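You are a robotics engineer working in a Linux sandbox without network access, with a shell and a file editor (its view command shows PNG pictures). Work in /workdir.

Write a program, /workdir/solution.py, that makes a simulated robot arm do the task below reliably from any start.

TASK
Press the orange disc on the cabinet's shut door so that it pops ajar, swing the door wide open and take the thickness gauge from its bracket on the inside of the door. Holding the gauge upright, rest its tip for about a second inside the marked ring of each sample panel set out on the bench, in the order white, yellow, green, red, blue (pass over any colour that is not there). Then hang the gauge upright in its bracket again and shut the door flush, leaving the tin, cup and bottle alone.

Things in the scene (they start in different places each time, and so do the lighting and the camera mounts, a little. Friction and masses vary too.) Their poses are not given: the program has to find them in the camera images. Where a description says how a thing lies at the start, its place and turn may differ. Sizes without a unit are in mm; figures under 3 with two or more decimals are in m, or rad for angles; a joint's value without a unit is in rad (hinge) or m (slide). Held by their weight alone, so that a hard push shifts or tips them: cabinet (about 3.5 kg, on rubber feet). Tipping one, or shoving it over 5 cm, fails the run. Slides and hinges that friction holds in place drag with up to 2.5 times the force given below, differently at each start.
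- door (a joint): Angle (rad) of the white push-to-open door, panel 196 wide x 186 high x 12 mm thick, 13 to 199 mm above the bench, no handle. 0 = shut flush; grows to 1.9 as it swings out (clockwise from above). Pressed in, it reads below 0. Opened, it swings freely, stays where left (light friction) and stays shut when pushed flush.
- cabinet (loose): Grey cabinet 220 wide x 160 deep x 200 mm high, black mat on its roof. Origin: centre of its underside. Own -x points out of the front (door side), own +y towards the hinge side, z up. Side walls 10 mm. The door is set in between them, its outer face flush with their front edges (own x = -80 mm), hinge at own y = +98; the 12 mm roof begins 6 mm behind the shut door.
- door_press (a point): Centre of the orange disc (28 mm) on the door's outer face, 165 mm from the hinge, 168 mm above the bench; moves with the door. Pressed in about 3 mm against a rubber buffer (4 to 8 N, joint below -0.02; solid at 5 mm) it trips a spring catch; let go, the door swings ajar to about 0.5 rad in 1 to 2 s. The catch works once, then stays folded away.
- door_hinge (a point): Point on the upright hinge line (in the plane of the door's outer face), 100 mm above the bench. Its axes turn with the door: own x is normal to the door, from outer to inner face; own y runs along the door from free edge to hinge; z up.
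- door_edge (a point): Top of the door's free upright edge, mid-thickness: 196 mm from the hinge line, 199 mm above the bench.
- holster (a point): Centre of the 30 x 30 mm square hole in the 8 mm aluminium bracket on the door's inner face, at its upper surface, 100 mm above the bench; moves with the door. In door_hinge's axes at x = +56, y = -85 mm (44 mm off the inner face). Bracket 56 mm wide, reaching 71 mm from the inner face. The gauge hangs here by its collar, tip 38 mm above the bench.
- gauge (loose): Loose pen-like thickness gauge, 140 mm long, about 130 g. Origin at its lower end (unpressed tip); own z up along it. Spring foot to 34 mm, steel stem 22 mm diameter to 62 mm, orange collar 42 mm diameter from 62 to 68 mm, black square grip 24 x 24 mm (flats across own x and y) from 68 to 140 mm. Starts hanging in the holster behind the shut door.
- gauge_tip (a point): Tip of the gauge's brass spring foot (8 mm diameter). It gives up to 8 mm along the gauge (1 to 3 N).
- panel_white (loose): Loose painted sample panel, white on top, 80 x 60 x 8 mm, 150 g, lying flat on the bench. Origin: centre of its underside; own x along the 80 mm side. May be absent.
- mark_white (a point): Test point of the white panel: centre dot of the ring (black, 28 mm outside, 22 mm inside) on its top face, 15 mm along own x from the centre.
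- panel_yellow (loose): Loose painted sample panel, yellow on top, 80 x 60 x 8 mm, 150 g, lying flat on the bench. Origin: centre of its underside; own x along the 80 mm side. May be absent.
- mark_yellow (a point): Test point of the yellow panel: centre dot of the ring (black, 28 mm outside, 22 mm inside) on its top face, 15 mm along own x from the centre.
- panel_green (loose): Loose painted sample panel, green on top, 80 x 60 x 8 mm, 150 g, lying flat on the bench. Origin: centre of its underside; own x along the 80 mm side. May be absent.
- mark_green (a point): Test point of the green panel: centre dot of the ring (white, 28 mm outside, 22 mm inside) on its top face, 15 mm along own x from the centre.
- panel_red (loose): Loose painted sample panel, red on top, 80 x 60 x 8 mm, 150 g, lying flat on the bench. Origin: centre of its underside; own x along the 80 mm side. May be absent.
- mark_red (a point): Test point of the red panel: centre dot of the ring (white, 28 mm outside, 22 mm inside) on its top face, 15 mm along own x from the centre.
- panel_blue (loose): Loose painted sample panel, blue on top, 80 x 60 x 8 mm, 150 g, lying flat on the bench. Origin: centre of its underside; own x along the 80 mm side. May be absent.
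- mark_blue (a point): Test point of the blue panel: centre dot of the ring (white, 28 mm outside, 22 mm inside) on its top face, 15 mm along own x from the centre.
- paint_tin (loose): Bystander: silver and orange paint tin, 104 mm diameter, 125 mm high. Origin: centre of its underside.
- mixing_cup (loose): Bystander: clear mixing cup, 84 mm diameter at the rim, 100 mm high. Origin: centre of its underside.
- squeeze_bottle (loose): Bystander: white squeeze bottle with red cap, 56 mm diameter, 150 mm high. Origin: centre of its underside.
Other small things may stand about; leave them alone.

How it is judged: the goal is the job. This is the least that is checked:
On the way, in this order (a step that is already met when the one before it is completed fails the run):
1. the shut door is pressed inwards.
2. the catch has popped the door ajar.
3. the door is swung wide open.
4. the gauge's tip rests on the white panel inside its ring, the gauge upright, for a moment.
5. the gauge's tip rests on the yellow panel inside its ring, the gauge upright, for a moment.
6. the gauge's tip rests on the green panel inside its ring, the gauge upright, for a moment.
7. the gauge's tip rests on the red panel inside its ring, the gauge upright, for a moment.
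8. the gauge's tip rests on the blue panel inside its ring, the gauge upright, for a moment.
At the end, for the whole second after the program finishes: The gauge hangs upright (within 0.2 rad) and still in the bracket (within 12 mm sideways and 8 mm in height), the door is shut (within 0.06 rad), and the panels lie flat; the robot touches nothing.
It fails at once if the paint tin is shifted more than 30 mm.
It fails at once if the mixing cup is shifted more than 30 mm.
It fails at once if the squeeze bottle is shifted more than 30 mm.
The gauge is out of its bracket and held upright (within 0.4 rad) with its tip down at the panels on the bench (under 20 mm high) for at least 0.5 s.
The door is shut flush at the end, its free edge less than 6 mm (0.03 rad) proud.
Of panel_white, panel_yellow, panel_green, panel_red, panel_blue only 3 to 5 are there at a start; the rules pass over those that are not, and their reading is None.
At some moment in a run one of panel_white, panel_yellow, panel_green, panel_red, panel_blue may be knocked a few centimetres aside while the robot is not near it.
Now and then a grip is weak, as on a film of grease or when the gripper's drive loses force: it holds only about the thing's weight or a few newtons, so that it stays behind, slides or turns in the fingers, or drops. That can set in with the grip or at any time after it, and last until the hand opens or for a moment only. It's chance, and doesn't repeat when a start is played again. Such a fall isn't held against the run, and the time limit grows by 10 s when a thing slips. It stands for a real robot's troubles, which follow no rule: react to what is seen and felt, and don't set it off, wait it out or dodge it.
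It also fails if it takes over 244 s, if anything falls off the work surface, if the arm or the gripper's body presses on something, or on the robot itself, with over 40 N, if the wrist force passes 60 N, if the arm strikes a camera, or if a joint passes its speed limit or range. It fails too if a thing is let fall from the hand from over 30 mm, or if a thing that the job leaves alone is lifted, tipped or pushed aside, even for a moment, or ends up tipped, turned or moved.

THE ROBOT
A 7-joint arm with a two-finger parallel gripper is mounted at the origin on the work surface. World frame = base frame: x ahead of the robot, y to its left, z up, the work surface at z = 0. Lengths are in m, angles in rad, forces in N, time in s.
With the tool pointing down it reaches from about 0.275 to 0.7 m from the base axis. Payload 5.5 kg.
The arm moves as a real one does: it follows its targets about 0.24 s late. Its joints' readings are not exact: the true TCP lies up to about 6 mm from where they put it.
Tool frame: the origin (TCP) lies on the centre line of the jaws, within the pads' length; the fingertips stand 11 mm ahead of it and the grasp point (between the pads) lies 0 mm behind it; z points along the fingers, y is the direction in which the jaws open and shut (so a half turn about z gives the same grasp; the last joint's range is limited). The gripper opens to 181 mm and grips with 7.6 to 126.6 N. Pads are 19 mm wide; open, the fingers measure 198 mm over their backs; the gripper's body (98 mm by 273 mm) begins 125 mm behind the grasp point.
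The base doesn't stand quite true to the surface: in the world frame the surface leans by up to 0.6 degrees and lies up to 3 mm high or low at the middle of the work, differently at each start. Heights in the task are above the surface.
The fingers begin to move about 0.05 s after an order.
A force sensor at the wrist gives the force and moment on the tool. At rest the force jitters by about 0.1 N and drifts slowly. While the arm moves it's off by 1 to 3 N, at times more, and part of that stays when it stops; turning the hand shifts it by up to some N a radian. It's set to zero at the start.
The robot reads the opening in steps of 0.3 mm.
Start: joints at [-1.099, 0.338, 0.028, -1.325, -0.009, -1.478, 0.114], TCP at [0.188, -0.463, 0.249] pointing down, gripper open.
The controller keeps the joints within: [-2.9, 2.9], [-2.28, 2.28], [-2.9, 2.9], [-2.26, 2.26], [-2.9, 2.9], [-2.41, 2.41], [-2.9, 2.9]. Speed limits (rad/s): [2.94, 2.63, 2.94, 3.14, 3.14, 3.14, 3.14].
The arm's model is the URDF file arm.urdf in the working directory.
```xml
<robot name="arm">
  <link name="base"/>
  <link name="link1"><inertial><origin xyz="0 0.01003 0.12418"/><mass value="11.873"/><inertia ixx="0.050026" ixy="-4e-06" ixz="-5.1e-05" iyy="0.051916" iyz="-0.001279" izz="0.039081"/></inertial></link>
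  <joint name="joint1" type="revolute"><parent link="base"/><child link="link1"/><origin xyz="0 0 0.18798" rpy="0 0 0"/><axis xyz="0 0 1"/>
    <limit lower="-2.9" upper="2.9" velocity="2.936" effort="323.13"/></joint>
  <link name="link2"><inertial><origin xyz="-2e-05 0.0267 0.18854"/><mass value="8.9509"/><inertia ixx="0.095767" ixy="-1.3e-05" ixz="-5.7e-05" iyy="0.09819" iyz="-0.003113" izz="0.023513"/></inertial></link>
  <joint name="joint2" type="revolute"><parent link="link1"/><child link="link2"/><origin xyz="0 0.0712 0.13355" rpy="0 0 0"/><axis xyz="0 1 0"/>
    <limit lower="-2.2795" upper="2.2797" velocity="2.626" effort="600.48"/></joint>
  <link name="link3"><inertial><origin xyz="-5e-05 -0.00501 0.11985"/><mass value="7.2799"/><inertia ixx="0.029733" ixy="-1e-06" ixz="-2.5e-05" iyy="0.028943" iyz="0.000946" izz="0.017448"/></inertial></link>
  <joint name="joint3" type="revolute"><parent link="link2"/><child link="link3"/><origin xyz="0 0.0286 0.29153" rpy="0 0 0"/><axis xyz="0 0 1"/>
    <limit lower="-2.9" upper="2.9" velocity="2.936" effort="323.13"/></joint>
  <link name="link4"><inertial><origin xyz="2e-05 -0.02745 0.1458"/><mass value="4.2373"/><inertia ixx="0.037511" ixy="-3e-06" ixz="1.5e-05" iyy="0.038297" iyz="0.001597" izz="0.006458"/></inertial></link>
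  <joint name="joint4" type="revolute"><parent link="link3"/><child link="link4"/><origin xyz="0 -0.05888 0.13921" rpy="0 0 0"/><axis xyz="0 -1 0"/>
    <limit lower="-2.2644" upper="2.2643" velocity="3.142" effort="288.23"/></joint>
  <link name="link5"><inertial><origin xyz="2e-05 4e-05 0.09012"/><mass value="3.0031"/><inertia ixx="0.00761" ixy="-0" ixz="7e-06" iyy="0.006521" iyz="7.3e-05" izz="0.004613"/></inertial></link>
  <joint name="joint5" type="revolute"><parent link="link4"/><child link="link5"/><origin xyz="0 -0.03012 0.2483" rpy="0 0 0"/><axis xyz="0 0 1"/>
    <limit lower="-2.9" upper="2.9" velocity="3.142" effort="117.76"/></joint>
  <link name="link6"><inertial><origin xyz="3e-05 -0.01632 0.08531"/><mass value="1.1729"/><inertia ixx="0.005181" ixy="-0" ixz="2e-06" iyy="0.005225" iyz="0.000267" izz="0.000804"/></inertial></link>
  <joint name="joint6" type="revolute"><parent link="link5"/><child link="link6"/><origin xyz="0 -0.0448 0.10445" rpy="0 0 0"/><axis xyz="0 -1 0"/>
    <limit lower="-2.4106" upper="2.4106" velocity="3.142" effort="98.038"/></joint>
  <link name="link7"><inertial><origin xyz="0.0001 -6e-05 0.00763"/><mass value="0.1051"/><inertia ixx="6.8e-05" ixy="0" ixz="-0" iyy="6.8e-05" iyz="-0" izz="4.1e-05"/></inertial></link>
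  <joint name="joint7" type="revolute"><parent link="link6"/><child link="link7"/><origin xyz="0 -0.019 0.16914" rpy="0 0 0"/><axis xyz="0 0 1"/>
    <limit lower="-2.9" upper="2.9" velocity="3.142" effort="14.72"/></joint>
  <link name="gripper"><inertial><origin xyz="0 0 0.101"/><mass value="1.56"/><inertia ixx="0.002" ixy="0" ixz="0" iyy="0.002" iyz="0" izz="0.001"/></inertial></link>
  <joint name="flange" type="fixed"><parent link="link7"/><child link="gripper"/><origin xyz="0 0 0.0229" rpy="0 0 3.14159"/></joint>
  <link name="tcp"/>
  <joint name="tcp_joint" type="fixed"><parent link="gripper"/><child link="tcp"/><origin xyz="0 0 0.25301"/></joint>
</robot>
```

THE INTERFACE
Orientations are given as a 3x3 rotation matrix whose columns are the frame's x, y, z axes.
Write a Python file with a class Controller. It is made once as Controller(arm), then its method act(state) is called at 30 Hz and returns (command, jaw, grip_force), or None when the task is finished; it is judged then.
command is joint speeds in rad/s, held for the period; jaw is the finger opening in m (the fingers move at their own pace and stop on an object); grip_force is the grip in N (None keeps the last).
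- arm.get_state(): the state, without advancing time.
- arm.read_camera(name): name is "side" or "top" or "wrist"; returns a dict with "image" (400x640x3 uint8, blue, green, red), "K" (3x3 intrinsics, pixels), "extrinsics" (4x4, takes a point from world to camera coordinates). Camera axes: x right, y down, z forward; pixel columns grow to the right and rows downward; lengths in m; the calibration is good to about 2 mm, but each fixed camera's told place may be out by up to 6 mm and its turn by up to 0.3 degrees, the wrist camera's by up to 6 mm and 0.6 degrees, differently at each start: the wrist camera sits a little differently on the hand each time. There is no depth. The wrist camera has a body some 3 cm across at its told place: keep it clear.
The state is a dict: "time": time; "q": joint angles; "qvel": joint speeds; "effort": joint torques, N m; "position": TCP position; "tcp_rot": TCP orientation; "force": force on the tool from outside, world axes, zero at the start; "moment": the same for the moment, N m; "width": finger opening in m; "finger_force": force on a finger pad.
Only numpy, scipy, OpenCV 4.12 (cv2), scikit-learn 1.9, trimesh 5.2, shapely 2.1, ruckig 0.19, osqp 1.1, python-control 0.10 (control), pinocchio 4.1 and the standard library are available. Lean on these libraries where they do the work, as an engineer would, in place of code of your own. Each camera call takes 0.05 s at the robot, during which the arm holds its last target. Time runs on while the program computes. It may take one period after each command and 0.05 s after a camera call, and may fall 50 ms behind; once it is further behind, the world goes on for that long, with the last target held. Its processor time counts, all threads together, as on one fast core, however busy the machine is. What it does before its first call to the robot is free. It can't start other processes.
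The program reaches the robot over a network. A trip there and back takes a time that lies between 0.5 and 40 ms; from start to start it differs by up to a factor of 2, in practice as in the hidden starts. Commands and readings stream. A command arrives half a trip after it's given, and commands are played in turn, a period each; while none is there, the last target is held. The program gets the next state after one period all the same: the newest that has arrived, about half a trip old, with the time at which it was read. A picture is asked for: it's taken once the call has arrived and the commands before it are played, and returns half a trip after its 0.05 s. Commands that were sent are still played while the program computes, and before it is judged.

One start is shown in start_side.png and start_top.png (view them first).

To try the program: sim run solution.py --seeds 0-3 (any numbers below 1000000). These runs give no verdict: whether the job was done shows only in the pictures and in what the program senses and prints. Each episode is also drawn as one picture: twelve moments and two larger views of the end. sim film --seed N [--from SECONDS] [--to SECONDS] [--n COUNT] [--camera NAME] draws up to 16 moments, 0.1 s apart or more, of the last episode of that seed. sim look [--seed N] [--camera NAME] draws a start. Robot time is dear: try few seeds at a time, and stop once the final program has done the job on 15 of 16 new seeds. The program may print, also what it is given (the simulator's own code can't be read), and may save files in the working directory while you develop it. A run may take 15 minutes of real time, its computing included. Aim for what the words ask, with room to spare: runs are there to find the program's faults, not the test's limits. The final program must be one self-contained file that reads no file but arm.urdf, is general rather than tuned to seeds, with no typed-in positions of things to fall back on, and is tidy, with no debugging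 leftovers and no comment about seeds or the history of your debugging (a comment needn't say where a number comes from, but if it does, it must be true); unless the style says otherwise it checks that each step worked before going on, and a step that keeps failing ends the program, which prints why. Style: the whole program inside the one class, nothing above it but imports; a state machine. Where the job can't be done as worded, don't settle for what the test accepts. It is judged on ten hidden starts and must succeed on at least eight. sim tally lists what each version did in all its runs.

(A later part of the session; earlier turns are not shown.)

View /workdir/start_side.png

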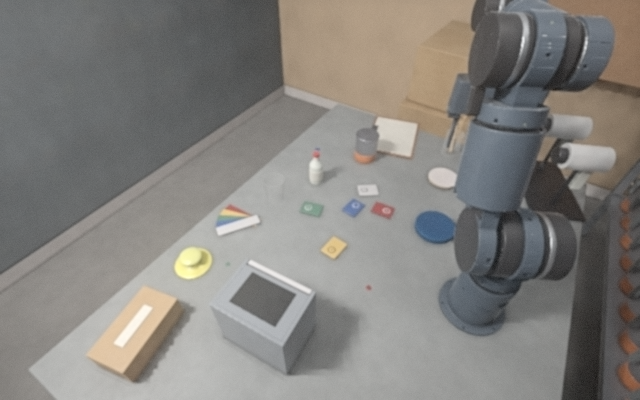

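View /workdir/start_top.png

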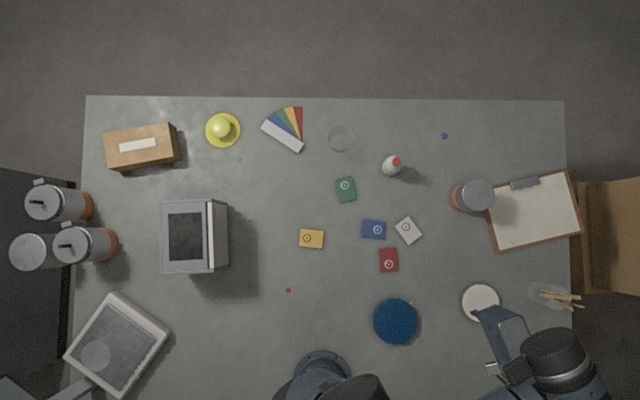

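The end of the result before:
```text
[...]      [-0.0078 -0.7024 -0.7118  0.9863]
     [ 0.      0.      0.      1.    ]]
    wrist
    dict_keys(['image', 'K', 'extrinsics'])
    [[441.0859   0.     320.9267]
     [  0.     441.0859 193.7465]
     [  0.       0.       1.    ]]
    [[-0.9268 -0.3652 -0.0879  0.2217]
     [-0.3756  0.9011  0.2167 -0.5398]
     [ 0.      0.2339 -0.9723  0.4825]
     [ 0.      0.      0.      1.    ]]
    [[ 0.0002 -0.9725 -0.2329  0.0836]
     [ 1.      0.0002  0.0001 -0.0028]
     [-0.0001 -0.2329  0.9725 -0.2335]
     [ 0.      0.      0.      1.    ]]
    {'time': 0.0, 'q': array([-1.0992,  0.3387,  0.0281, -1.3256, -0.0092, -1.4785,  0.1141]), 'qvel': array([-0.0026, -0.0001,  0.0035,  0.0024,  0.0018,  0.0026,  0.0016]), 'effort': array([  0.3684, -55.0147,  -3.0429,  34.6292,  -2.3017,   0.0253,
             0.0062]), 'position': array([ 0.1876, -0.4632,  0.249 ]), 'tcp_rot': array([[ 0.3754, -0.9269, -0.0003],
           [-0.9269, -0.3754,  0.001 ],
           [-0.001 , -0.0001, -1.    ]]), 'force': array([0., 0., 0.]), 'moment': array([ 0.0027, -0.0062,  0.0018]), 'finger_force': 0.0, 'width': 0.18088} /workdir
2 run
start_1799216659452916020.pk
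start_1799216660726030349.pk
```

```bash
cd /workdir; python -c "
import cv2,numpy as np
a=cv2.imread('start_top.png');b=cv2.imread('start_side.png');c=cv2.imread('pics/look_13.png')
r=lambda x:cv2.resize(x,None,fx=4,fy=4,interpolation=cv2.INTER_CUBIC)
cv2.imwrite('m0.png',np.vstack([r(a[140:290,140:460]),r(c[140:290,140:460])]))
cv2.imwrite('m1.png',cv2.resize(b[0:400,320:640],None,fx=3,fy=3,interpolation=cv2.INTER_CUBIC))"
```

View /workdir/m0.png

View /workdir/m1.png

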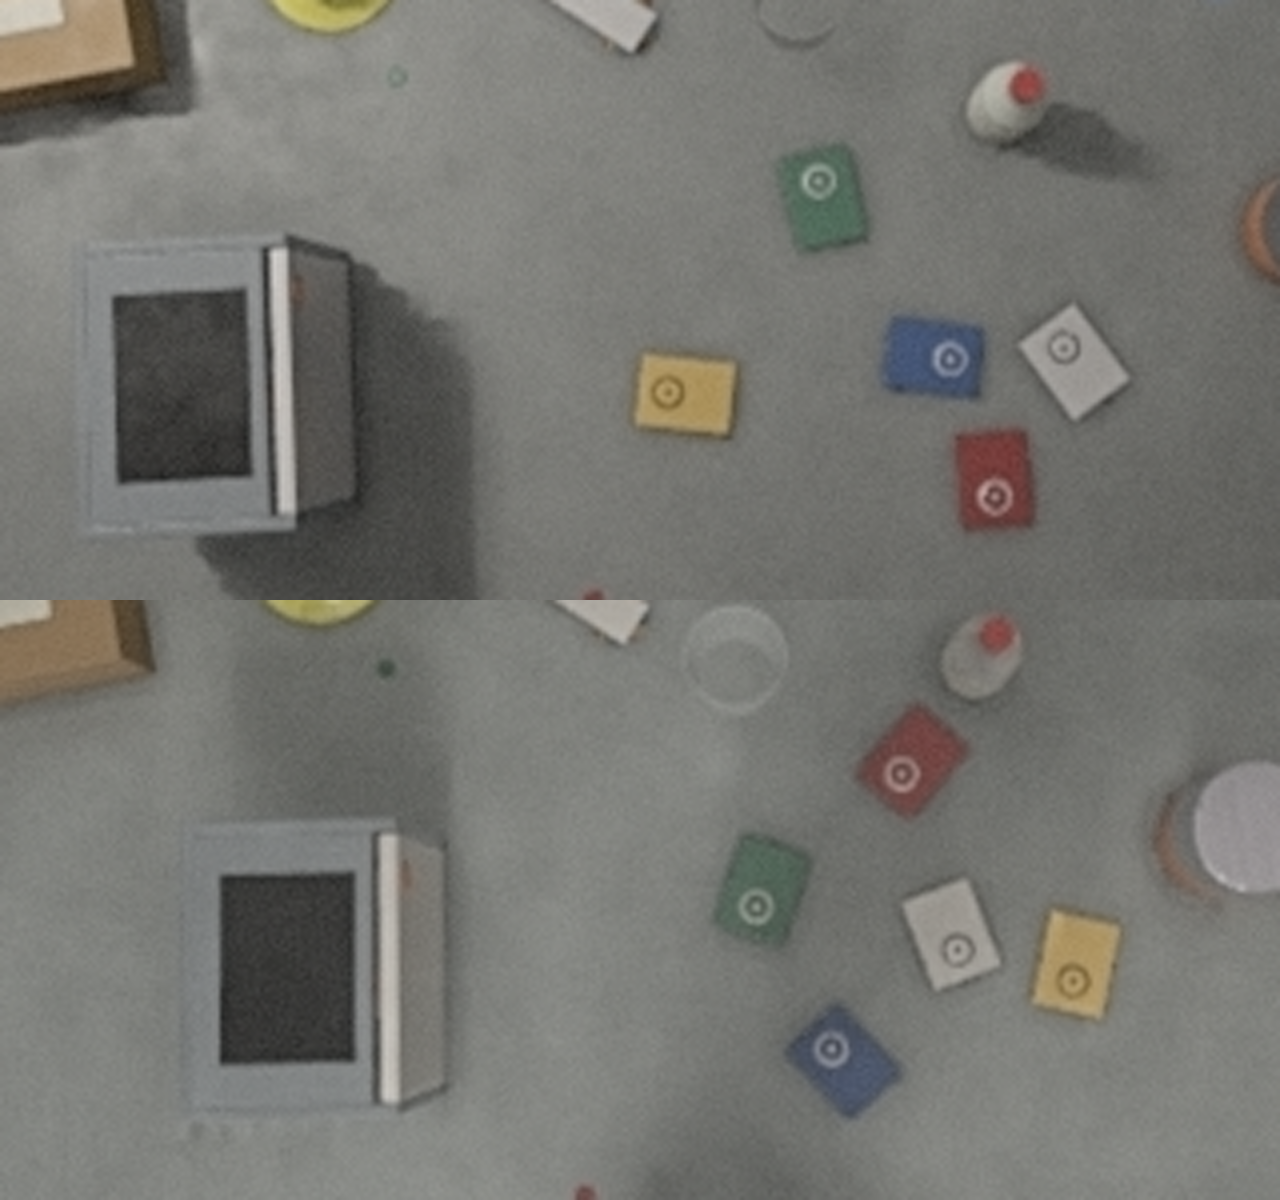

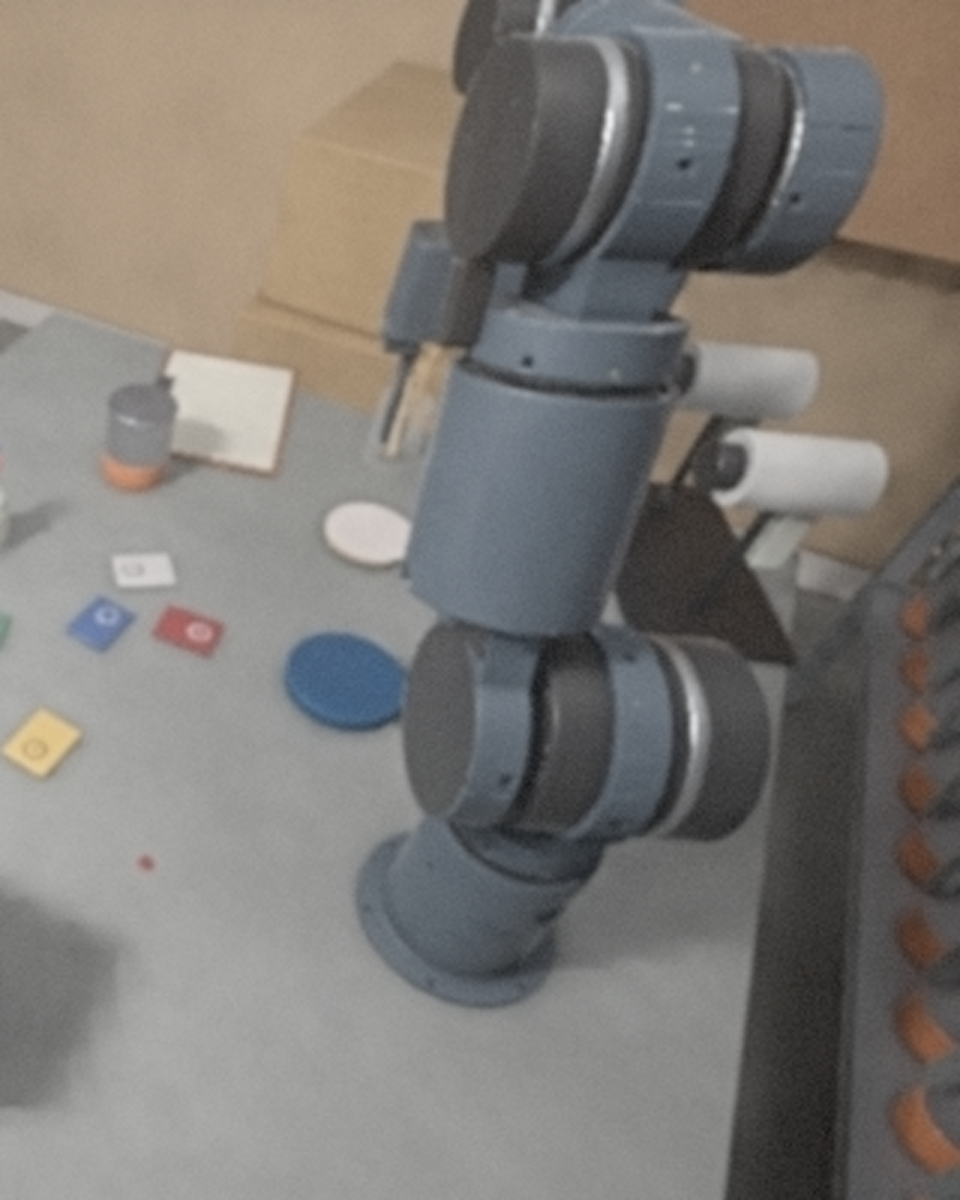

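```bash
cd /workdir; cat > off0.py <<'E'
import cv2,numpy as np,pickle,glob
d=pickle.load(open(sorted(glob.glob('data/start*'))[0],'rb'))['top']
K,E=d['K'],d['extrinsics']
def rect(im,z,res):
    A=np.array([[0,-res,1.0],[-res,0,0.8],[0,0,z],[0,0,1]])
    H=K@E[:3]@A
    return cv2.warpPerspective(im,H,(int(1.6/res),int(1/res)),flags=cv2.INTER_LINEAR|cv2.WARP_INVERSE_MAP),A
for i in range(7,20):
    im=d['image'] if i==7 else cv2.imread(f'pics/look_{i}.png')
    r,A=rect(im,0.2,0.002); g=cv2.GaussianBlur(r.max(2),(0,0),1.5)
    m=(g<0.55*np.median(g)).astype(np.uint8); m=cv2.morphologyEx(m,cv2.MORPH_OPEN,np.ones((7,7)))
    for c in cv2.findContours(m,cv2.RETR_LIST,cv2.CHAIN_APPROX_NONE)[0]:
        (u,v),(w,h),a=cv2.minAreaRect(c)
        if 2500<w*h<5000 and cv2.contourArea(c)>.85*w*h: print(i,(A@[u,v,1])[:2].round(3),round(w*2),round(h*2),round(a))
E
python off0.py
```

```text
9 [ 0.462 -0.773] 312 50 90
10 [0.495 0.341] 133 93 86
11 [0.513 0.424] 94 133 7
12 [0.474 0.46 ] 132 92 90
13 [0.493 0.343] 130 90 90
14 [0.502 0.413] 96 135 4
15 [0.547 0.319] 140 101 82
16 [0.224 0.776] 316 48 90
18 [0.536 0.255] 97 137 7
19 [0.231 0.781] 366 38 90
19 [0.453 0.346] 98 137 4
```

```bash
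cd /workdir; cat > base.py <<'E'
import cv2, numpy as np, pinocchio as pin, pickle, time, os
from scipy.spatial.transform import Rotation
class Base:
    DT=1/30
    def __init__(self, arm):
        cv2.setNumThreads(1)
        self.arm=arm
        self.model=pin.buildModelFromUrdf('arm.urdf'); self.data=self.model.createData()
        self.tcp=self.model.getFrameId('tcp')
        self.q=None; self.jaw=0.181; self.grip=30.; self.log=[]; self.shots=[]
        self.gen=self.run()
    def act(self, st):
        self.s=st
        if self.q is None: self.q=np.array(st['q'])
        self.log.append((st,self.q.copy()))
        try: v=next(self.gen)
        except StopIteration:
            pickle.dump((self.log,self.shots),open(f'data/run_{time.time_ns()}.pk','wb')); return None
        self.q=self.q+v*self.DT
        return v,self.jaw,self.grip
    def fk(self,q):
        pin.framesForwardKinematics(self.model,self.data,q); return self.data.oMf[self.tcp].homogeneous.copy()
    def ik(self,T,q,n=3):
        q=q.copy()
        for i in range(n):
            C=self.fk(q); e=np.r_[T[:3,3]-C[:3,3],pin.log3(T[:3,:3]@C[:3,:3].T)]
            J=pin.computeFrameJacobian(self.model,self.data,q,self.tcp,pin.LOCAL_WORLD_ALIGNED); J[:,2]=0
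            q+=J.T@np.linalg.solve(J@J.T+1e-5*np.eye(6),e)
        return q
    def pose(self,p,yaw,tilt=0.):
        T=np.eye(4); T[:3,:3]=Rotation.from_euler('ZYX',[yaw,tilt,np.pi]).as_matrix(); T[:3,3]=p; return T
    def wait(self,t):
        for i in range(round(t*30)): yield np.zeros(7)
    def move(self,T,v=.25,w=.9,stop=None,lin=False):
        A=self.fk(self.q); d=T[:3,3]-A[:3,3]; r=pin.log3(T[:3,:3]@A[:3,:3].T)
        n=int(30*max(.3,(1 if lin else 1.6)*np.linalg.norm(d)/v,1.6*np.linalg.norm(r)/w))
        for i in range(1,n+1):
            s=i/n if lin else .5-.5*np.cos(np.pi*i/n); B=np.eye(4); B[:3,3]=A[:3,3]+s*d; B[:3,:3]=pin.exp3(s*r)@A[:3,:3]
            yield np.clip((self.ik(B,self.q)-self.q)*30,-2,2)
            if stop and stop(): return True
    def snap(self,tag,cams=('wrist',)):
        yield from self.wait(.7)
        for c in cams: self.shots.append((tag,c,self.arm.read_camera(c),self.s))
    def find_cabinet(self,cam):
        res=.004; A=np.array([[0,-res,.9],[-res,0,.8],[0,0,.2],[0,0,1]])
        g=cv2.warpPerspective(cam['image'].max(2),cam['K']@cam['extrinsics'][:3]@A,(400,200),flags=cv2.INTER_LINEAR|cv2.WARP_INVERSE_MAP)
        g=np.log(g.astype(np.float32)+10)
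        u,v=np.meshgrid(np.arange(-35,36),np.arange(-35,36)); X,Y=-v*res,-u*res
        best=(-1,)
        for yaw in np.radians(np.arange(0,360,4)):
            x=X*np.cos(yaw)+Y*np.sin(yaw); y=-X*np.sin(yaw)+Y*np.cos(yaw)
            t=np.zeros(x.shape,np.float32); ins=(abs(x)<.08)&(abs(y)<.11)
            t[(abs(x-.008)<.047)&(abs(y)<.067)]=-1; t[(abs(x+.074)<.006)&(abs(y)<.098)]=.6; t[(abs(x+.065)<.003)&(abs(y)<.098)]=-.6
            r=cv2.matchTemplate(g,t,cv2.TM_CCOEFF_NORMED,mask=ins.astype(np.float32)); r[~np.isfinite(r)]=0
            _,m,_,l=cv2.minMaxLoc(r)
            if m>best[0]: best=(m,(A@[l[0]+35,l[1]+35,1])[:2],yaw)
        return best
E
cat > ex1.py <<'E'
import sys; sys.path.insert(0,'/workdir')
from base import *
class Controller(Base):
    def run(self):
        yield from self.snap('start',('wrist','top','side'))
        m,c,yaw=self.find_cabinet(self.shots[1][2]); print(m,c,yaw)
        C=lambda x,y,z: np.r_[c+np.array([[np.cos(yaw),-np.sin(yaw)],[np.sin(yaw),np.cos(yaw)]])@[x,y],z]
        yield from self.move(self.pose([.45,-.15,.26],-.3)); yield from self.snap('panels')
        self.jaw=.1; yield from self.snap('panels')
        self.jaw=.0; yield from self.wait(1); yield from self.snap('panels',('wrist','top','side'))
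        self.jaw=.181
        yield from self.move(self.pose(C(-.08,0,.29),yaw-np.pi/2)); yield from self.snap('cab')
        yield from self.move(self.pose(C(-.11,0,.28),yaw-np.pi,.2)); yield from self.snap('cab')
        self.jaw=0
        yield from self.move(self.pose(C(-.12,-.067,.165),yaw-np.pi,.45)); yield from self.snap('press',('wrist','top','side'))
        f0=self.s['force'].copy(); n=np.array([np.cos(yaw),np.sin(yaw),0])
        yield from self.move(self.pose(C(-.07,-.067,.165),yaw-np.pi,.45),v=.005,lin=True,stop=lambda:-(self.s['force']-f0)@n>7)
        yield from self.snap('pressed',('wrist','side'))
        print(self.s['force']-f0)
        yield from self.move(self.pose(C(-.2,-.067,.24),yaw-np.pi,.3)); yield from self.wait(1.5)
        yield from self.move(self.pose(C(-.13,0,.29),yaw-np.pi/2)); yield from self.snap('ajar',('wrist','top','side'))
        D=lambda a,x,y,z: C(-.08+x*np.cos(a)+y*np.sin(a),.098-x*np.sin(a)+y*np.cos(a),z)
        yield from self.move(self.pose(D(.5,.04,-.17,.29),yaw-np.pi/2))
        f0=self.s['force'].copy()
        if (yield from self.move(self.pose(D(.5,.04,-.17,.18),yaw-np.pi/2),v=.05,stop=lambda:abs(self.s['force']-f0).max()>6)): print('bump'); return
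        for a in np.arange(.5,1.71,.1): yield from self.move(self.pose(D(a,.022,-.17,.18),yaw-np.pi/2-.5*(a-.5)),v=.06,lin=True)
        yield from self.wait(.5)
        yield from self.move(self.pose(D(1.7,.03,-.17,.26),yaw-np.pi/2-.6))
        self.jaw=.08
        yield from self.move(self.pose(D(1.7,.056,-.085,.25),yaw-1.7)); yield from self.snap('open',('wrist','top','side'))
        yield from self.move(self.pose(D(1.7,.076,-.085,.23),yaw-1.7,.27)); yield from self.snap('open')
        yield from self.move(self.pose(D(1.7,.09,-.085,.2),yaw-1.7,.45)); yield from self.snap('open')
E
sim run ex1.py --seeds 0; ls data pics
```

```text
seed 0: ran (42.83 s, 0.43 s of it while the program computed)
  peaks (forces smoothed over 0.04 s; joint_speed as a share of its limit): {'wrist_N': 9.45, 'joint_speed': 0.28}
  printed:
    0.8514167070388794 [0.424 0.44 ] 1.4660765716752369
    [-1.03055287 -8.78915948  3.21298812]
seed 0 drawn, picture: /workdir/pics/film_3_0.png
1 run
data:
run_1799216993044454393.pk
start_1799216659452916020.pk
start_1799216660726030349.pk

pics:
film_3_0.png
look_1.png
look_10.png
look_11.png
look_12.png
look_13.png
look_14.png
look_15.png
look_16.png
look_17.png
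look_18.png
look_19.png
look_2.png
look_3.png
look_4.png
look_5.png
look_6.png
look_7.png
look_8.png
look_9.png
```

```bash
cd /workdir; cat > sheet.py <<'E'
import cv2,numpy as np,pickle,glob,sys
f=sorted(glob.glob('data/run*'))[int(sys.argv[1])] if len(sys.argv[1])<4 else sys.argv[1]
log,shots=pickle.load(open(f,'rb'))[:2]
sel=[int(a) for a in sys.argv[2:]]
if not sel:
    for i,s in enumerate(shots): print(i,s[0],s[1],round(s[3]['time'],1))
    sys.exit()
ims=[]
for i in sel:
    im=shots[i][2]['image'].copy(); cv2.putText(im,f'{i} {shots[i][0]} {shots[i][3]["time"]:.1f}',(5,15),0,.5,(0,255,255)); ims.append(im)
if len(ims)%2: ims.append(ims[0]*0)
cv2.imwrite('m0.png',np.vstack([np.hstack(ims[i:i+2]) for i in range(0,len(ims),2)]))
E
python sheet.py -1; python sheet.py -1 3 4 5 8 9 10 15 18; cp m0.png m1.png; python sheet.py -1 21 22 19 20 12 14
```

View /workdir/m1.png

View /workdir/m0.png

View /workdir/pics/film_3_0.png

```text
0 start wrist 0.7
1 start top 0.7
2 start side 0.7
3 panels wrist 4.7
4 panels wrist 5.5
5 panels wrist 7.2
6 panels top 7.2
7 panels side 7.2
8 cab wrist 11.5
9 cab wrist 15.1
10 press wrist 16.7
11 press top 16.7
12 press side 16.7
13 pressed wrist 22.3
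14 pressed side 22.3
15 ajar wrist 28.3
16 ajar top 28.3
17 ajar side 28.3
18 open wrist 38.9
19 open top 38.9
20 open side 38.9
21 open wrist 40.4
22 open wrist 41.4
```

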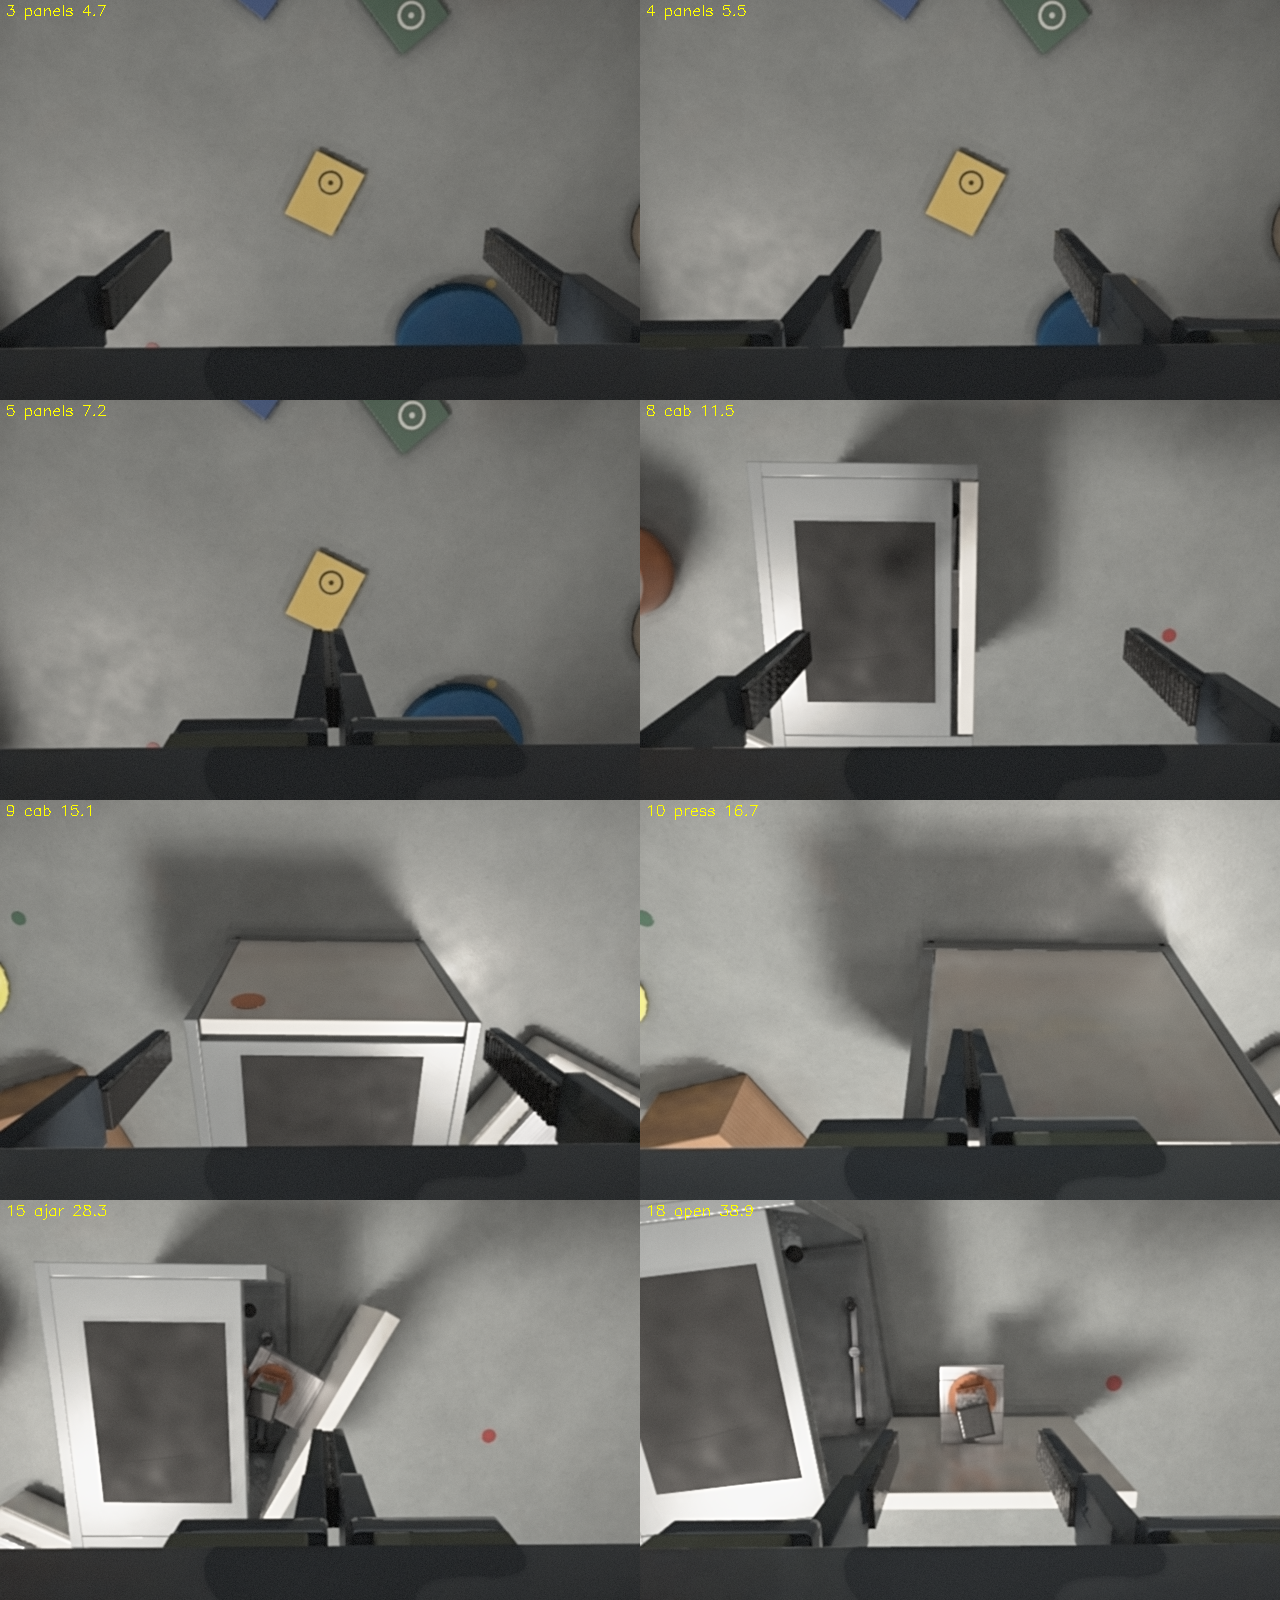

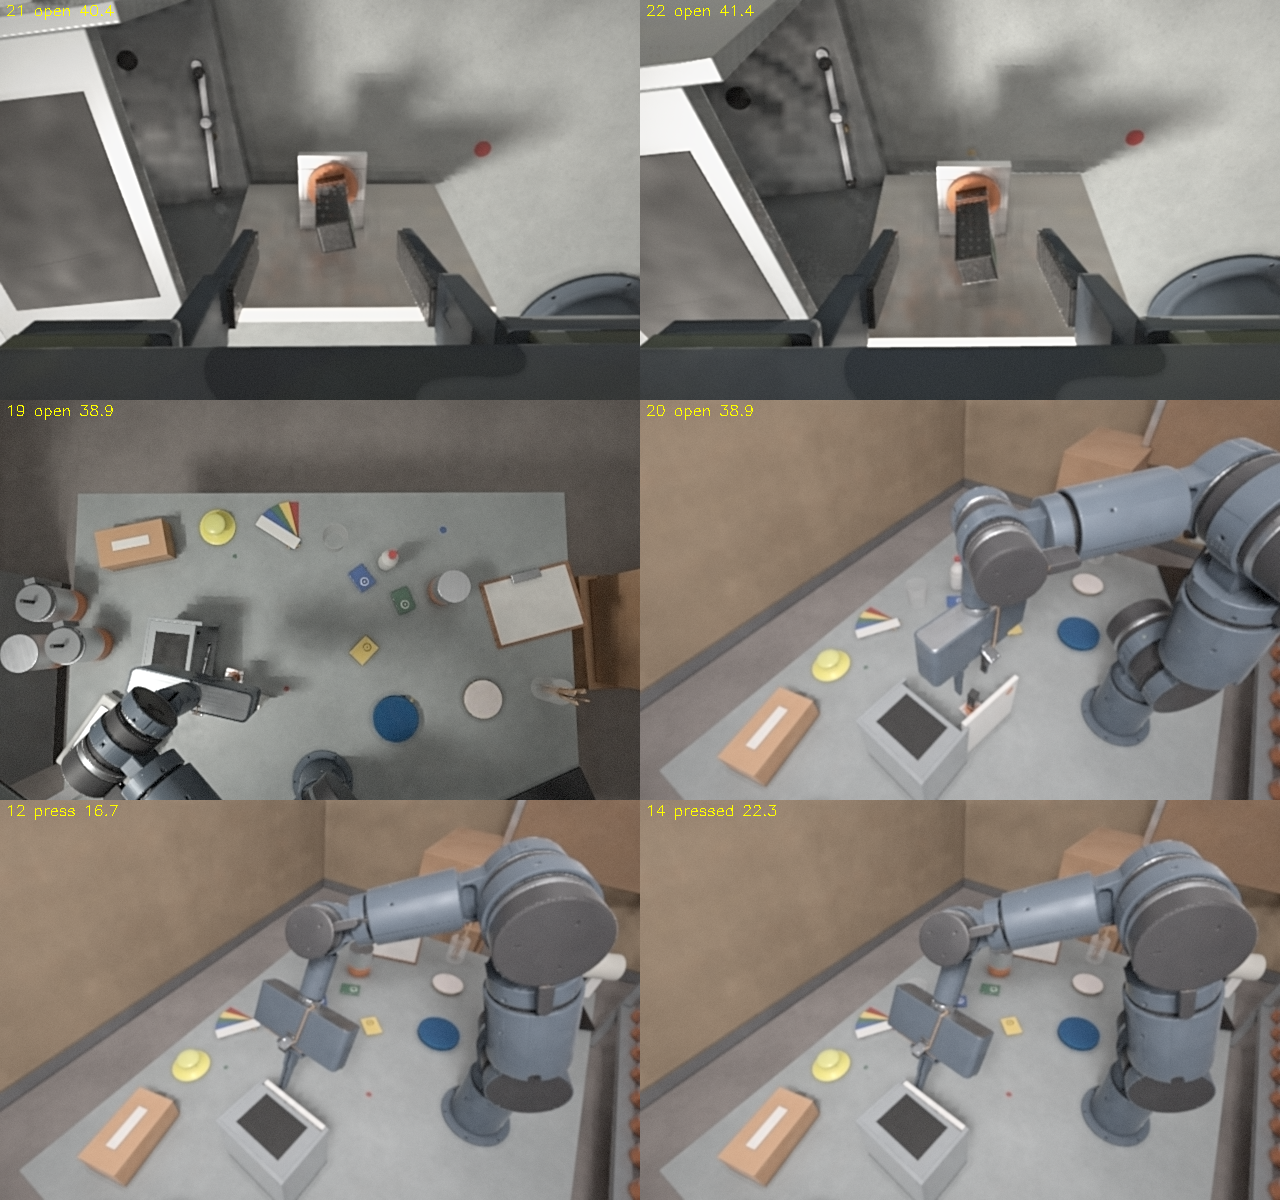

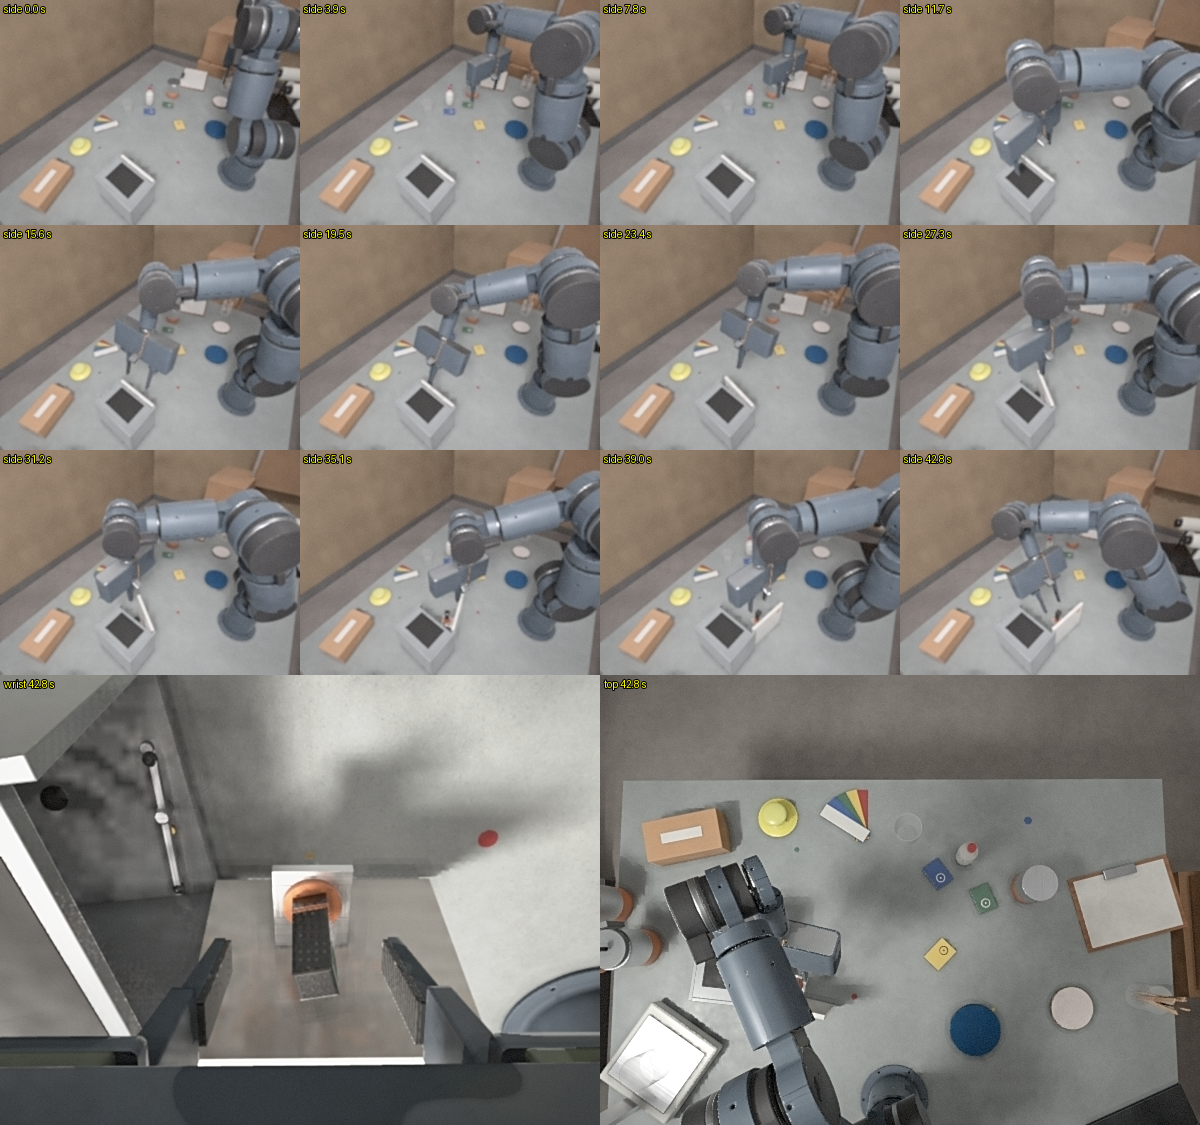

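```bash
cd /workdir; cat > off1.py <<'E'
import cv2,numpy as np,pickle,glob
from base import *
np.set_printoptions(precision=4,suppress=True,linewidth=150)
log,shots=pickle.load(open(sorted(glob.glob('data/run*'))[0],'rb'))
r=lambda x:cv2.resize(x,None,fx=4,fy=4,interpolation=cv2.INTER_CUBIC)
I=lambda i:shots[i][2]['image']
g=lambda x:(255*(x/255.)**.6).astype(np.uint8)
cv2.imwrite('m0.png',np.vstack([np.hstack([r(I(18)[140:290,280:390]),r(I(21)[140:290,280:390]),r(I(22)[140:290,280:390])]),np.hstack([r(g(I(3)[200:350,90:200])),r(g(I(5)[200:350,275:385])),r(g(I(3)[200:350,460:570]))])]))
b=Base.__new__(Base); b.run=lambda:0; b.__init__(None)
for t in np.r_[np.arange(0,16,.7),np.arange(20,22.6,.1),np.arange(23,43,.7)]:
    st,q=min(log,key=lambda l:abs(l[0]['time']-t))
    print(round(st['time'],2),st['position'],((b.fk(q)[:3,3]-st['position'])*1000).round(1),st['force'].round(2),round(st['width'],4),round(st['finger_force'],1))
E
python off1.py; python -c "import matplotlib"
```

View /workdir/m0.png

```text
0.0 [ 0.1876 -0.4631  0.2491] [-0. -0.  0.] [0. 0. 0.] 0.1809 0.0
0.68 [ 0.1876 -0.4632  0.2491] [0. 0. 0.] [-0.02 -0.14  0.2 ] 0.1809 0.0
1.41 [ 0.1876 -0.4632  0.249 ] [0.1 0.2 0. ] [0.34 0.11 0.06] 0.1809 0.0
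2.11 [ 0.2091 -0.438   0.2506] [26.7 32.4  0.4] [-0.74 -0.07  0.28] 0.1809 0.0
2.81 [ 0.2981 -0.3329  0.2549] [41.8 51.4  0.5] [-1.19 -0.06 -0.34] 0.1809 0.0
3.51 [ 0.3998 -0.2087  0.259 ] [29.8 34.4  0.1] [-1.94  0.08 -1.01] 0.1809 0.0
4.21 [ 0.4487 -0.1519  0.2601] [ 1.3  1.9 -0.1] [-3.05 -0.86 -0.01] 0.1809 0.0
4.89 [ 0.4503 -0.15    0.2604] [-0.3  0.  -0.4] [-3.41 -0.89 -0.31] 0.1761 0.0
5.61 [ 0.4503 -0.15    0.2604] [-0.3 -0.  -0.4] [-3.4  -0.83  0.1 ] 0.1 0.0
6.31 [ 0.4503 -0.15    0.2604] [-0.3 -0.  -0.4] [-3.66 -0.92 -0.2 ] 0.0005 0.0
7.01 [ 0.4503 -0.15    0.2604] [-0.3 -0.  -0.4] [-3.46 -1.09  0.11] 0.0005 0.0
7.7 [ 0.4503 -0.15    0.2604] [-0.6  4.7 -0.1] [-3.67 -1.28  0.03] 0.0173 0.0
8.4 [ 0.4468 -0.1024  0.2636] [-2.8 42.2  1.7] [-3.28 -1.65  0.92] 0.1689 0.0
9.1 [0.4396 0.0337 0.2709] [-6.3 63.4  3.6] [-4.3  -1.56  0.26] 0.1809 0.0
9.8 [0.4247 0.2004 0.2816] [-2.2 57.4  2.4] [-3.96 -0.88  0.28] 0.1809 0.0
10.5 [0.4144 0.3276 0.2889] [ 1.8 24.5  0.6] [-3.89 -1.59  0.99] 0.1809 0.0
11.2 [0.4159 0.3601 0.2907] [-0.2  0.3 -0.7] [-4.02 -1.39 -0.13] 0.1809 0.0
11.89 [0.4158 0.3606 0.2904] [-0.3 -1.2 -0.8] [-3.57 -1.91 -0.28] 0.1809 0.0
12.59 [0.4161 0.356  0.2882] [-1.4 -4.5 -1.2] [-3.47  0.02  0.2 ] 0.1809 0.0
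13.29 [0.4152 0.3451 0.2846] [-1.7 -5.  -1.5] [-0.78  0.25 -0.17] 0.1809 0.0
13.99 [0.4142 0.3348 0.2816] [-1.5 -3.  -1.2] [ 0.5  -0.28  1.8 ] 0.1809 0.0
14.69 [0.413  0.3308 0.2806] [-0.5 -0.2 -0.6] [ 1.74 -0.71  0.75] 0.1809 0.0
15.41 [0.414  0.3313 0.2789] [ 13.7  -4.7 -25.6] [ 1.54 -0.87  2.35] 0.15 0.0
20.0 [0.4799 0.3277 0.1655] [-0.2  1.2 -0.5] [ 1.9  -0.92  1.64] 0.0005 0.0
20.1 [0.48   0.3283 0.1655] [-0.2  1.2 -0.5] [ 1.75 -1.16  1.72] 0.0005 0.0
20.2 [0.4801 0.3287 0.1655] [-0.3  1.2 -0.5] [ 1.93 -1.18  1.83] 0.0005 0.0
20.3 [0.4801 0.3292 0.1655] [-0.2  1.2 -0.5] [ 1.76 -0.98  1.89] 0.0005 0.0
20.4 [0.4802 0.3297 0.1655] [-0.3  1.2 -0.5] [ 1.6  -1.07  1.69] 0.0005 0.0
20.5 [0.4802 0.3302 0.1654] [-0.3  1.3 -0.4] [ 1.94 -1.11  1.52] 0.0005 0.0
20.6 [0.4803 0.3307 0.1655] [-0.2  1.2 -0.5] [ 2.15 -1.15  1.63] 0.0005 0.0
20.7 [0.4803 0.3312 0.1655] [-0.2  1.2 -0.5] [ 1.99 -0.94  1.38] 0.0005 0.0
20.8 [0.4804 0.3317 0.1655] [-0.2  1.2 -0.5] [ 1.9  -1.16  1.66] 0.0005 0.0
20.9 [0.4804 0.3321 0.1655] [-0.3  1.3 -0.5] [ 1.86 -2.04  1.65] 0.0005 0.5
21.0 [0.4805 0.3325 0.1654] [-0.2  1.5 -0.4] [ 1.27 -3.73  2.54] 0.0005 1.3
21.1 [0.4805 0.3329 0.1654] [-0.3  1.6 -0.4] [ 1.4  -4.13  2.82] 0.0005 1.6
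21.2 [0.4806 0.3334 0.1654] [-0.3  1.5 -0.4] [ 1.38 -4.83  2.96] 0.0005 2.0
21.3 [0.4807 0.3339 0.1654] [-0.3  1.5 -0.4] [ 1.3  -5.19  2.86] 0.0005 2.3
21.4 [0.4807 0.3344 0.1654] [-0.3  1.5 -0.4] [ 1.36 -5.94  3.16] 0.0005 2.7
21.5 [0.4808 0.3349 0.1654] [-0.3  1.6 -0.4] [ 1.12 -6.83  3.25] 0.0005 3.0
21.6 [0.4808 0.3353 0.1654] [-0.3  1.6 -0.4] [ 1.4  -7.56  3.84] 0.0005 3.3
21.7 [0.4809 0.3357 0.1654] [-0.3  1.4 -0.4] [ 0.84 -8.27  3.87] 0.0005 3.6
21.8 [0.4809 0.3361 0.1654] [-0.3  1.  -0.4] [ 1.11 -8.67  4.35] 0.0005 3.9
21.9 [0.4809 0.3364 0.1653] [-0.4  0.7 -0.3] [ 0.84 -9.05  4.73] 0.0005 4.2
22.0 [0.481  0.3365 0.1654] [-0.4  0.6 -0.4] [ 0.7  -9.28  5.14] 0.0005 4.2
22.1 [0.4809 0.3365 0.1653] [-0.4  0.6 -0.3] [ 0.68 -9.51  5.11] 0.0005 4.3
22.2 [0.481  0.3365 0.1653] [-0.4  0.6 -0.3] [ 0.81 -9.6   4.99] 0.0005 4.4
22.3 [0.481  0.3365 0.1654] [-0.4  0.6 -0.4] [ 0.65 -9.5   4.93] 0.0005 4.4
22.33 [0.481  0.3365 0.1653] [-0.4  0.6 -0.3] [ 0.71 -9.53  5.01] 0.0005 4.4
22.53 [0.481  0.3365 0.1653] [-0.5  0.1 -0. ] [ 0.8  -9.62  4.95] 0.0005 4.4
22.6 [0.481  0.3365 0.1653] [-0.8 -3.3  2.5] [ 0.68 -9.5   4.93] 0.0005 4.4
23.0 [0.477  0.3162 0.1785] [ -3.9 -50.3  38.3] [ 0.36 -0.17  0.58] 0.0005 0.0
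23.7 [0.4701 0.2362 0.2387] [-0.4 -2.1  1.3] [ 1.22 -0.89  1.52] 0.0005 0.0
24.4 [0.47   0.2341 0.2404] [-0.3 -0.  -0.4] [ 1.85 -0.81  0.85] 0.0005 0.0
25.1 [0.47   0.2341 0.2408] [-1.9  2.1  0.6] [ 1.44 -0.35  0.91] 0.0005 0.0
25.8 [0.4607 0.2463 0.2495] [-7.7  9.5  4.7] [ 0.24 -0.67  0.5 ] 0.0005 0.0
26.5 [0.4396 0.2737 0.2671] [-9.3 11.4  6.2] [-1.24  0.36  1.06] 0.0005 0.0
27.2 [0.419  0.3005 0.2844] [-5.6  6.5  3.2] [-4.27 -1.2   0.64] 0.0005 0.0
27.9 [0.4108 0.3106 0.2903] [-0.4  0.1 -0.3] [-4.02 -1.65  0.07] 0.0005 0.0
28.59 [0.4106 0.3108 0.2904] [ 0.8 -0.2 -0.4] [-4.02 -1.47 -0.03] 0.0005 0.0
29.29 [0.4761 0.3088 0.2878] [ 4.7 -1.9  0.2] [-3.6  -1.73 -0.26] 0.0005 0.0
29.99 [0.4814 0.307  0.2792] [-0.6 -0.1 -9.9] [-3.86 -0.65 -0.37] 0.0005 0.0
30.69 [0.4812 0.3067 0.2501] [ -0.4   0.2 -12.6] [-4.4  -1.27  0.39] 0.0005 0.0
31.39 [0.4815 0.3071 0.219 ] [ -0.7  -0.1 -14.3] [-4.47 -1.39  0.32] 0.0005 0.0
32.09 [0.4811 0.3069 0.1903] [-0.4 -0.  -6.8] [-3.93 -1.21 -0.24] 0.0005 0.0
32.79 [0.4784 0.303  0.1769] [ -7.9 -10.9   3.1] [-4.06 -1.35  0.35] 0.0005 0.0
33.49 [0.4586 0.2701 0.1806] [-10.5 -11.   -0.6] [-3.54  0.49  0.7 ] 0.0005 0.3
34.19 [0.4309 0.2419 0.1804] [-12.1  -9.8  -0.4] [-2.68 -1.4  -0.56] 0.0005 0.3
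34.89 [0.3985 0.2186 0.1805] [-14.4  -6.2  -0.5] [-2.88  1.43  0.35] 0.0005 0.3
35.59 [0.3608 0.2052 0.1804] [-15.1  -3.6  -0.4] [-1.45 -1.37  0.11] 0.0005 0.3
36.29 [0.3212 0.2    0.1804] [-15.4  -0.1  -0.4] [-1.66 -0.71 -0.19] 0.0005 0.3
36.99 [0.3007 0.2005 0.1802] [ 0.2 -0.5  7.5] [-1.13  0.3   0.53] 0.0005 0.2
37.69 [0.3077 0.2017 0.2555] [13.2 18.7  1.6] [-2.45 -0.81  0.78] 0.0383 0.0
38.39 [0.3487 0.2695 0.2508] [ 4.2  5.5 -0.8] [-2.98 -0.91  0.3 ] 0.0801 0.0
39.22 [0.353  0.2754 0.2504] [ 0.2 -0.4 -0.6] [-3.87 -0.82  0.12] 0.0801 0.0
39.78 [0.369  0.2712 0.2345] [ 3.4 -0.8 -4.5] [-3.14 -2.17  0.01] 0.0801 0.0
40.5 [0.3727 0.2704 0.2309] [ 1.3 -0.4 -4.4] [-3.4  -1.08  1.02] 0.0801 0.0
41.2 [0.3861 0.2669 0.2009] [-0.1  0.2 -0.9] [-3.45 -0.9   2.11] 0.0801 0.0
41.43 [0.3864 0.2675 0.2022] [-0.4 -0.4 -2.2] [-3.27 -0.99  1.43] 0.0801 0.0
41.43 [0.3864 0.2675 0.2022] [-0.4 -0.4 -2.2] [-3.27 -0.99  1.43] 0.0801 0.0
```

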